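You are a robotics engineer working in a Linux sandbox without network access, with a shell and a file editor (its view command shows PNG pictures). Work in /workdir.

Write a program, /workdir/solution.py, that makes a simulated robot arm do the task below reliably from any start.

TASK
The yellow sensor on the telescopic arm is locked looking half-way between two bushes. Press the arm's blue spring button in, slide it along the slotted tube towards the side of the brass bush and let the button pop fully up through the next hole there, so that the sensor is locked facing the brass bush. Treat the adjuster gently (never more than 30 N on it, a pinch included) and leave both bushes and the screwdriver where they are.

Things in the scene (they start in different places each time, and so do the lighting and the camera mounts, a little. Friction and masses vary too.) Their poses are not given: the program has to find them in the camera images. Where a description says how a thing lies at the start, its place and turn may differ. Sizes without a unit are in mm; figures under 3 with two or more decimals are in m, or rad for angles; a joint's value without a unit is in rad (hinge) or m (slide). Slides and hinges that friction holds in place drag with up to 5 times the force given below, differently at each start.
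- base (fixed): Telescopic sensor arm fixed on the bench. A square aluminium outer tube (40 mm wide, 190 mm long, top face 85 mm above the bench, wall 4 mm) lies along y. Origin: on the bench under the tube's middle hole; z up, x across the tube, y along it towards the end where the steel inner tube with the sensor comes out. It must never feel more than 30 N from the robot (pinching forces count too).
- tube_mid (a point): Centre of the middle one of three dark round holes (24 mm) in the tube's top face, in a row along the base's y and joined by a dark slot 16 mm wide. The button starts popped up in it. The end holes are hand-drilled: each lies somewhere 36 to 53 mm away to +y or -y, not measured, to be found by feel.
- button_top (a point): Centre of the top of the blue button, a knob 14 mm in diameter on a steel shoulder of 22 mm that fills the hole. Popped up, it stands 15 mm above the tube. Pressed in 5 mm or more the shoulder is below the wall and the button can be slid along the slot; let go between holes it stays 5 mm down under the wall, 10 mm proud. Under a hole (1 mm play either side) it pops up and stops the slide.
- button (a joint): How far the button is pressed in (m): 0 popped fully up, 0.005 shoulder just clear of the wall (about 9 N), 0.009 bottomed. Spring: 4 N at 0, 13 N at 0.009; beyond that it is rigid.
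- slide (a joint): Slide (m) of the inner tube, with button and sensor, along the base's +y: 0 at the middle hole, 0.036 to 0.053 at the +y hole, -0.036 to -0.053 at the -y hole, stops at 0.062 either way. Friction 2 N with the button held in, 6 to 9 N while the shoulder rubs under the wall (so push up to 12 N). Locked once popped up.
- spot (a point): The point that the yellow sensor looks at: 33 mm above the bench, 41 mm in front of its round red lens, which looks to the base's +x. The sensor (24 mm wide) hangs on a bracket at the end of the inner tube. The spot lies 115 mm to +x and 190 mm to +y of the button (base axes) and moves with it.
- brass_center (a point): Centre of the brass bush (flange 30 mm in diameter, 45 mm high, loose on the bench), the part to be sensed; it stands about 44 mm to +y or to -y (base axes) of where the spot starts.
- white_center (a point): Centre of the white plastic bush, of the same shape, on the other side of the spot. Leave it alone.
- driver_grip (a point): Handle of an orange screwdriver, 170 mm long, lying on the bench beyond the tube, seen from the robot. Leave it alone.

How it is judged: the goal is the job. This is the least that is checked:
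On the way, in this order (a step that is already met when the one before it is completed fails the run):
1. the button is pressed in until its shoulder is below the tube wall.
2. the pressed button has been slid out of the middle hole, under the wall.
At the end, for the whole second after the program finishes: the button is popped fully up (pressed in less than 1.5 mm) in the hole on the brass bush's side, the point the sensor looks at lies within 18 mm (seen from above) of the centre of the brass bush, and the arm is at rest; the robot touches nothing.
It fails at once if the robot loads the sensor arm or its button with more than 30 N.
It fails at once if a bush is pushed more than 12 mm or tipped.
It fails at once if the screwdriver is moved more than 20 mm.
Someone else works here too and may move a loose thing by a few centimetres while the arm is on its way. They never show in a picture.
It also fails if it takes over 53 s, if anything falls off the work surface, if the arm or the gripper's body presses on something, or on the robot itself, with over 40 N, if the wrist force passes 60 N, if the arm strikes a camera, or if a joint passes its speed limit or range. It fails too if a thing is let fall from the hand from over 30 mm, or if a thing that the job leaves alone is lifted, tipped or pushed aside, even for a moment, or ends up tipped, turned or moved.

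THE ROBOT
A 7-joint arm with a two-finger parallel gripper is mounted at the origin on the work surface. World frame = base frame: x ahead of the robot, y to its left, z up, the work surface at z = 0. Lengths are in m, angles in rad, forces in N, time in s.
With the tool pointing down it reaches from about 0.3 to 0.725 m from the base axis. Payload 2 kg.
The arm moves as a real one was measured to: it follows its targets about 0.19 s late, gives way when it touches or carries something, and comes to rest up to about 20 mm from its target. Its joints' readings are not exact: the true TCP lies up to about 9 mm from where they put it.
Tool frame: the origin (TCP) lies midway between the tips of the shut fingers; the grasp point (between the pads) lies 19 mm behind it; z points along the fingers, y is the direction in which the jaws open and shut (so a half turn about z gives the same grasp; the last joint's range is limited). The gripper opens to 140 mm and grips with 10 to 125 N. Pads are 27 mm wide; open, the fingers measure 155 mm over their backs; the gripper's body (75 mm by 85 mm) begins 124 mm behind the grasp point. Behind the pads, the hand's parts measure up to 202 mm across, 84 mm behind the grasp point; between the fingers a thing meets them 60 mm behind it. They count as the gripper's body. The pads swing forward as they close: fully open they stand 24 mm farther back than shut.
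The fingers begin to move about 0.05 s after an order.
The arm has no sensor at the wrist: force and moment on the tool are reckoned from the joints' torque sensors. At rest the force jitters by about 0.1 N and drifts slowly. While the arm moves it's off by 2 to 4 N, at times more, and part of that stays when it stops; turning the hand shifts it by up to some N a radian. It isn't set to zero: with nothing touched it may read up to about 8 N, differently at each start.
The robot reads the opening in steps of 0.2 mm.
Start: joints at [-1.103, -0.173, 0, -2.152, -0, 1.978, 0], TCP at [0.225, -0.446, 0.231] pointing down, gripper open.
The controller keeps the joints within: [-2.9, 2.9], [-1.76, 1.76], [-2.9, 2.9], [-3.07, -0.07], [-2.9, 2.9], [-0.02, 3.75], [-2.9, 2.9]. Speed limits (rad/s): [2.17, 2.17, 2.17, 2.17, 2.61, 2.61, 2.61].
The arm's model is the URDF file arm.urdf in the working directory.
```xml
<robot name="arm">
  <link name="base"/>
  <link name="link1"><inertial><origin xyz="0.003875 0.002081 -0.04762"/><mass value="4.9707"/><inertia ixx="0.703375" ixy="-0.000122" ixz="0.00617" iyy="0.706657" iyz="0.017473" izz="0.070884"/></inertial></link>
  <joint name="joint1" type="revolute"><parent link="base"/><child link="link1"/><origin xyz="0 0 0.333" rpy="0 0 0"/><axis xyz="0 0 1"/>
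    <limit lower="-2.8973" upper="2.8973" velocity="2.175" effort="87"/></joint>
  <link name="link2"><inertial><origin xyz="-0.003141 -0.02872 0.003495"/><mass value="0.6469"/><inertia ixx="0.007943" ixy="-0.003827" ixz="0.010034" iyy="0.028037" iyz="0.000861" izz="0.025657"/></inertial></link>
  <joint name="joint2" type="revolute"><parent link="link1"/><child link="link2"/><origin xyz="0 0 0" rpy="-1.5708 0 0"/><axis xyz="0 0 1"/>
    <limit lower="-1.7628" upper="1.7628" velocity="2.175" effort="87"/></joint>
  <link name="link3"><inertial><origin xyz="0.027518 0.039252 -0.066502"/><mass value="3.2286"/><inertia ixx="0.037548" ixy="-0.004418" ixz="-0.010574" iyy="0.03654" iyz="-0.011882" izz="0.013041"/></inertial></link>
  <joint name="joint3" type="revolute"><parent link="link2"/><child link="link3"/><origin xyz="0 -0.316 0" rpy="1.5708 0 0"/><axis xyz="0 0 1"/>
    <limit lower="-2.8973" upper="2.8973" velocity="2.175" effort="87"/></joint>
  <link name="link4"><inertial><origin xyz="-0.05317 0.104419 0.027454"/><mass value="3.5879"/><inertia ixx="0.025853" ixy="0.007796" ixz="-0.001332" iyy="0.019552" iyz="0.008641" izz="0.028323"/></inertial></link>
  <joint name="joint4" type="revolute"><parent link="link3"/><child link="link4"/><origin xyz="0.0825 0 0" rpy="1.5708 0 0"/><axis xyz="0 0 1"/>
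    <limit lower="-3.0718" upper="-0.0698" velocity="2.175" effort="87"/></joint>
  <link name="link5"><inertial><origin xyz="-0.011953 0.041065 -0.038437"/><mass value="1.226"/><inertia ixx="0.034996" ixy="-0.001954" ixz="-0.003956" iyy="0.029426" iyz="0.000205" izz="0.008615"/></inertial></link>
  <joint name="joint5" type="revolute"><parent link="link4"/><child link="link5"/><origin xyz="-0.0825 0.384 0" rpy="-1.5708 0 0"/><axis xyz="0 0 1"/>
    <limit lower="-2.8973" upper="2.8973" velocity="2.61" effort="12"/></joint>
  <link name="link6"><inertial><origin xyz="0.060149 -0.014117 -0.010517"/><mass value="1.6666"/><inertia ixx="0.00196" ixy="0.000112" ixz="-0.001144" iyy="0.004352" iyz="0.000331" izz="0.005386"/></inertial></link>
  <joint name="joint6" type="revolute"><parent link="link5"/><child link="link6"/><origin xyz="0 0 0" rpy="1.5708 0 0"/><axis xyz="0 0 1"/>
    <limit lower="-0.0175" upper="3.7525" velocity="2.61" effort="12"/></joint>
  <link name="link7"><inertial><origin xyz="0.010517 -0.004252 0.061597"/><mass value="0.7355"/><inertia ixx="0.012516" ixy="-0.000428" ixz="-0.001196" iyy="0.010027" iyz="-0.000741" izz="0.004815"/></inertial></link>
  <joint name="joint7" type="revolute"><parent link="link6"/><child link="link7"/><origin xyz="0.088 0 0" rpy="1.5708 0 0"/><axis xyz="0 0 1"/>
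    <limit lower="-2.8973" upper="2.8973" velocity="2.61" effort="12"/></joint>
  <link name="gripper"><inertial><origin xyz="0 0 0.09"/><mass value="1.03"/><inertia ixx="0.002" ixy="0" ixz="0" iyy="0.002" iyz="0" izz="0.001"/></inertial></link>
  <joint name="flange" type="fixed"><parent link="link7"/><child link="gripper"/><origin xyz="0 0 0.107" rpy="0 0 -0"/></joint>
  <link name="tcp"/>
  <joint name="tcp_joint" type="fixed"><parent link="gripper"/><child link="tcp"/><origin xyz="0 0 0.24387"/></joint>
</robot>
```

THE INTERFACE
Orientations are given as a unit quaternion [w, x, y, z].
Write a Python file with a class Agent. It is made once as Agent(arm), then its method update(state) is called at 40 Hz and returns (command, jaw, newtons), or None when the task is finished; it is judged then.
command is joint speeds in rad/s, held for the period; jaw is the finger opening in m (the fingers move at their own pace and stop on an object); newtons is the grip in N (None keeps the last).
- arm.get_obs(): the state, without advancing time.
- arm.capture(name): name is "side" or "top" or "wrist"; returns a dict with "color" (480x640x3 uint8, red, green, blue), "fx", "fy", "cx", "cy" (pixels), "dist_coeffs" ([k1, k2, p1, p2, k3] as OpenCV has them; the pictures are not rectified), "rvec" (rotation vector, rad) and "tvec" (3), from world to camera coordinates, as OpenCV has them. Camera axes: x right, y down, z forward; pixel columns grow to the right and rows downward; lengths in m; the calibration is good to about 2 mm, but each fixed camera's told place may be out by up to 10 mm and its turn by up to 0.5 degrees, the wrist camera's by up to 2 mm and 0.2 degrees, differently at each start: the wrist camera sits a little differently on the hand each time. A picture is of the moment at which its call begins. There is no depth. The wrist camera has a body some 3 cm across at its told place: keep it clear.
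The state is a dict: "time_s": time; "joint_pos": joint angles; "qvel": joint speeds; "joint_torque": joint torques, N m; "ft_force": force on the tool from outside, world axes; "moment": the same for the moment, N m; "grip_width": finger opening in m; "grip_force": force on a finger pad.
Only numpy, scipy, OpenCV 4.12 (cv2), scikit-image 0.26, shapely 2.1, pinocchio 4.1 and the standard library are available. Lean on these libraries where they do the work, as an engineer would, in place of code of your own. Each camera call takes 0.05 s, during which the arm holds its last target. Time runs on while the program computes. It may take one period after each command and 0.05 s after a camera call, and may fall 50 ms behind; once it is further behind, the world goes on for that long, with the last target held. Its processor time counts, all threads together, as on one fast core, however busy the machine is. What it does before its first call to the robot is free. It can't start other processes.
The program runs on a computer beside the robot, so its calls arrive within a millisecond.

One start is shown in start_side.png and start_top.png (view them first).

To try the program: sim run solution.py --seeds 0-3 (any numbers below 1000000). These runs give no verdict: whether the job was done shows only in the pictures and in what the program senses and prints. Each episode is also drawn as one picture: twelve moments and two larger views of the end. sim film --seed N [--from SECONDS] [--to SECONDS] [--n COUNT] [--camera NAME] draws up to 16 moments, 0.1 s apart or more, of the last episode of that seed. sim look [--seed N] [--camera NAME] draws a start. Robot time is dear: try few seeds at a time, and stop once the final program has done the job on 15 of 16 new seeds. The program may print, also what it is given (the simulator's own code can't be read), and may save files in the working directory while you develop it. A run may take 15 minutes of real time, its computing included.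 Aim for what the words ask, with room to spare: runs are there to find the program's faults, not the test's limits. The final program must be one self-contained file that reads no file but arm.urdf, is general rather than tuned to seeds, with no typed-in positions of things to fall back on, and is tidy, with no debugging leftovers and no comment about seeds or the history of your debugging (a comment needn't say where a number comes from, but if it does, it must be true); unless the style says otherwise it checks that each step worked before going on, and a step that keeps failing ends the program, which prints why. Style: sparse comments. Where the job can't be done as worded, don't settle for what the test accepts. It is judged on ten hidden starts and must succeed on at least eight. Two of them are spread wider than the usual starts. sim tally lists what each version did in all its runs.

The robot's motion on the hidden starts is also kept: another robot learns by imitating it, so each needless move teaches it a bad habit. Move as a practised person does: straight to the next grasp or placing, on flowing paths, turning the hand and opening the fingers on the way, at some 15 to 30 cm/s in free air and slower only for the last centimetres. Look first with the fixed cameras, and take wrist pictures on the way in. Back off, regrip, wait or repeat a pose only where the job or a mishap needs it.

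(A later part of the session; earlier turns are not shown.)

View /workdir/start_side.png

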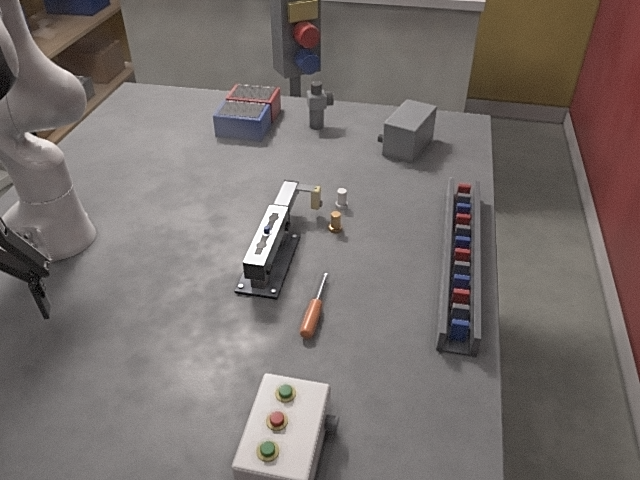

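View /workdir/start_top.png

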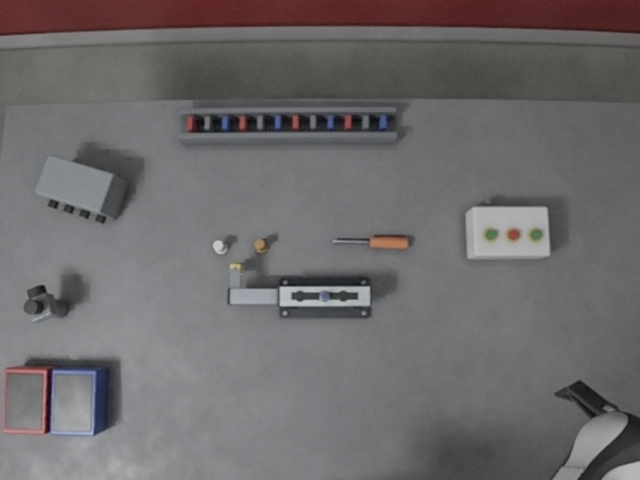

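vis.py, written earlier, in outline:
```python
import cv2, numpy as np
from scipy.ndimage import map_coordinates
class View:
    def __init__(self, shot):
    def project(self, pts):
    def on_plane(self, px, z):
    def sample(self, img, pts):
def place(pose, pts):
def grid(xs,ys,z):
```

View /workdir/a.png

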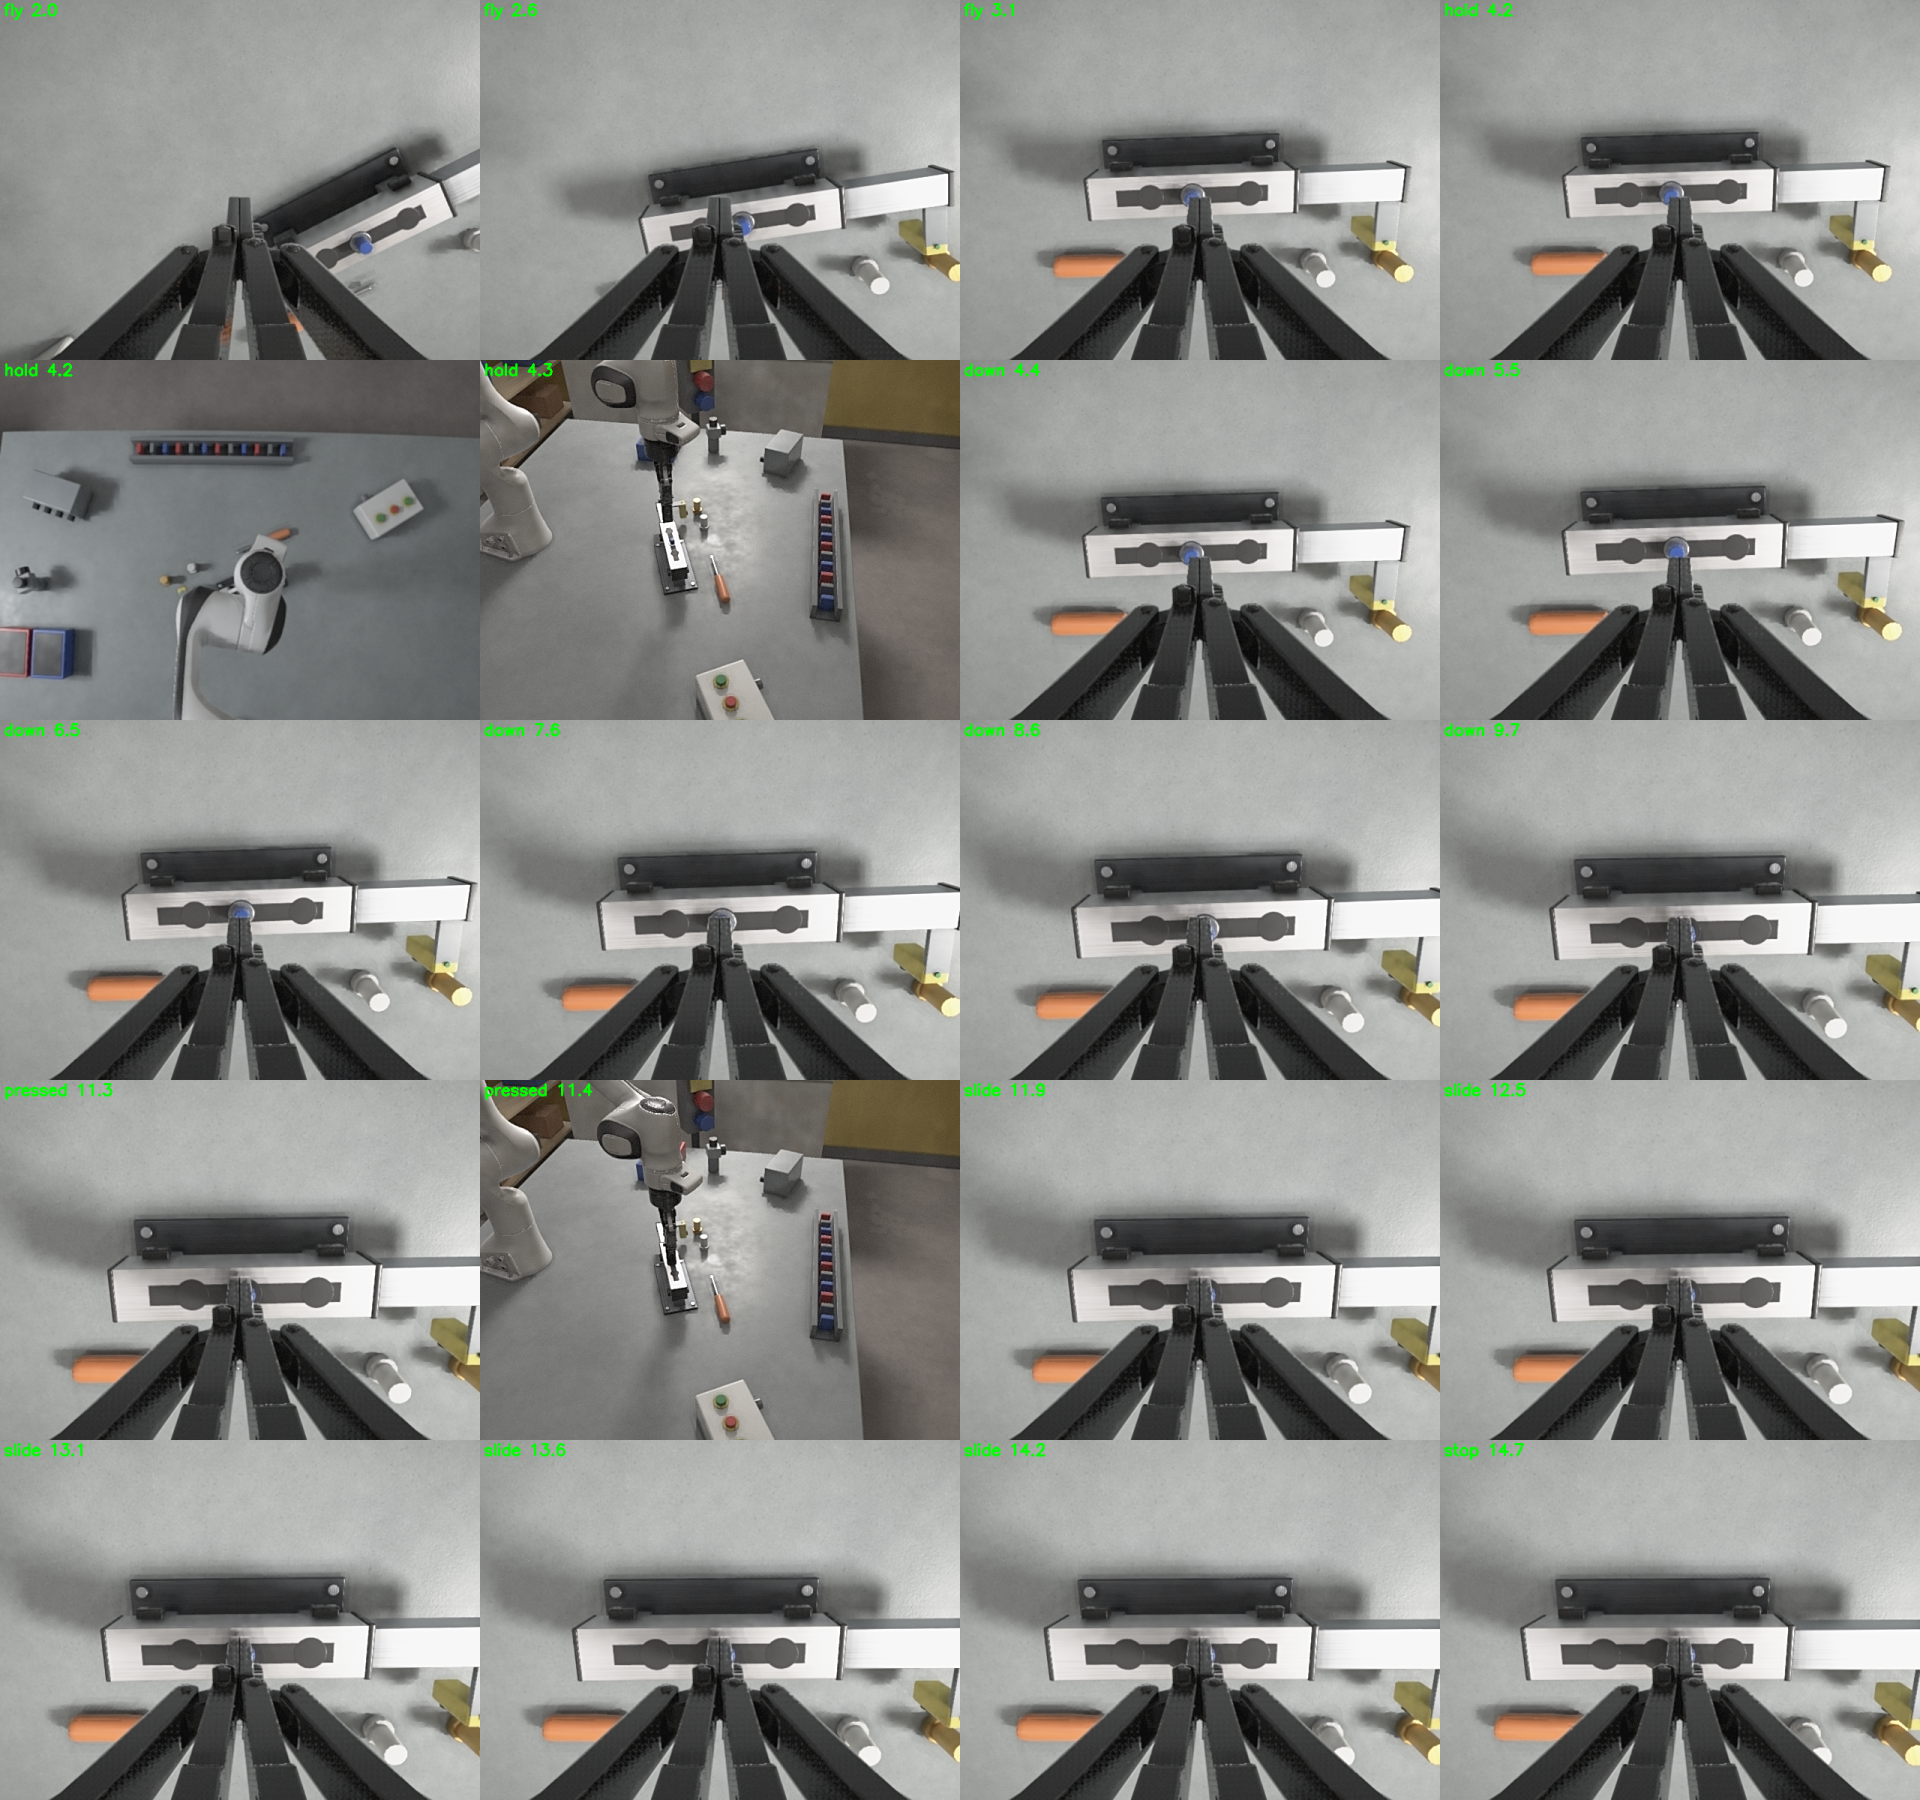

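```bash
cd /workdir; cat > z.py <<'E'
import pickle,cv2,numpy as np,pinocchio as pin
from vis import *
m=pin.buildModelFromUrdf('arm.urdf');dd=m.createData();f=m.getFrameId('tcp')
rows=[]
for fn in('e_464','e_497'):
    log,shots,pose=pickle.load(open(f'data/{fn}.pkl','rb'))
    w=[s for s in shots if s[1]=='wrist'];ims=[]
    for i in(0,5,8,11,-1):
        tag,n,st,sh=w[i];v=View(sh);pin.framesForwardKinematics(m,dd,st['joint_pos']);T=dd.oMf[f]
        im=cv2.resize(sh['color'][220:340,270:370,::-1],None,fx=4,fy=4,interpolation=cv2.INTER_CUBIC)
        for y in(-.0065,0,.0065):
            p=v.project(T.act(np.array([-.0135,y,0])));cv2.circle(im,tuple(((p-[270,220]+.5)*4).astype(int)),2,(0,0,255),-1)
        ims.append(im)
        print(T.rotation.T@(v.eye-T.translation),p)
    rows.append(np.hstack(ims))
cv2.imwrite('a.png',np.vstack(rows))
cv2.imwrite('b.png',np.hstack([w[i][3]['color'][...,::-1] for i in(1,5,11)]))
E
python3 z.py
```

View /workdir/a.png

View /workdir/b.png

```text
[-0.08362811 -0.00186642 -0.2224926 ] [304.99720295 260.64986577]
[-0.0836315  -0.00186417 -0.22249049] [305.00115488 260.65839064]
[-0.08362801 -0.00186479 -0.22249388] [305.003122   260.64912262]
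[-0.08362924 -0.00186624 -0.22249147] [304.99918019 260.6506547 ]
[-0.08362932 -0.00186768 -0.22249297] [304.99776457 260.64983351]
[-0.08362796 -0.00186125 -0.22248709] [305.0078472  260.65237651]
[-0.08362638 -0.00186584 -0.22249646] [305.00217026 260.63915096]
[-0.08362691 -0.0018666  -0.22249396] [305.0004244  260.64614196]
[-0.08362806 -0.00185959 -0.22249437] [305.01536981 260.64399082]
[-0.08362769 -0.00186111 -0.22249248] [305.0093628  260.64661844]
```

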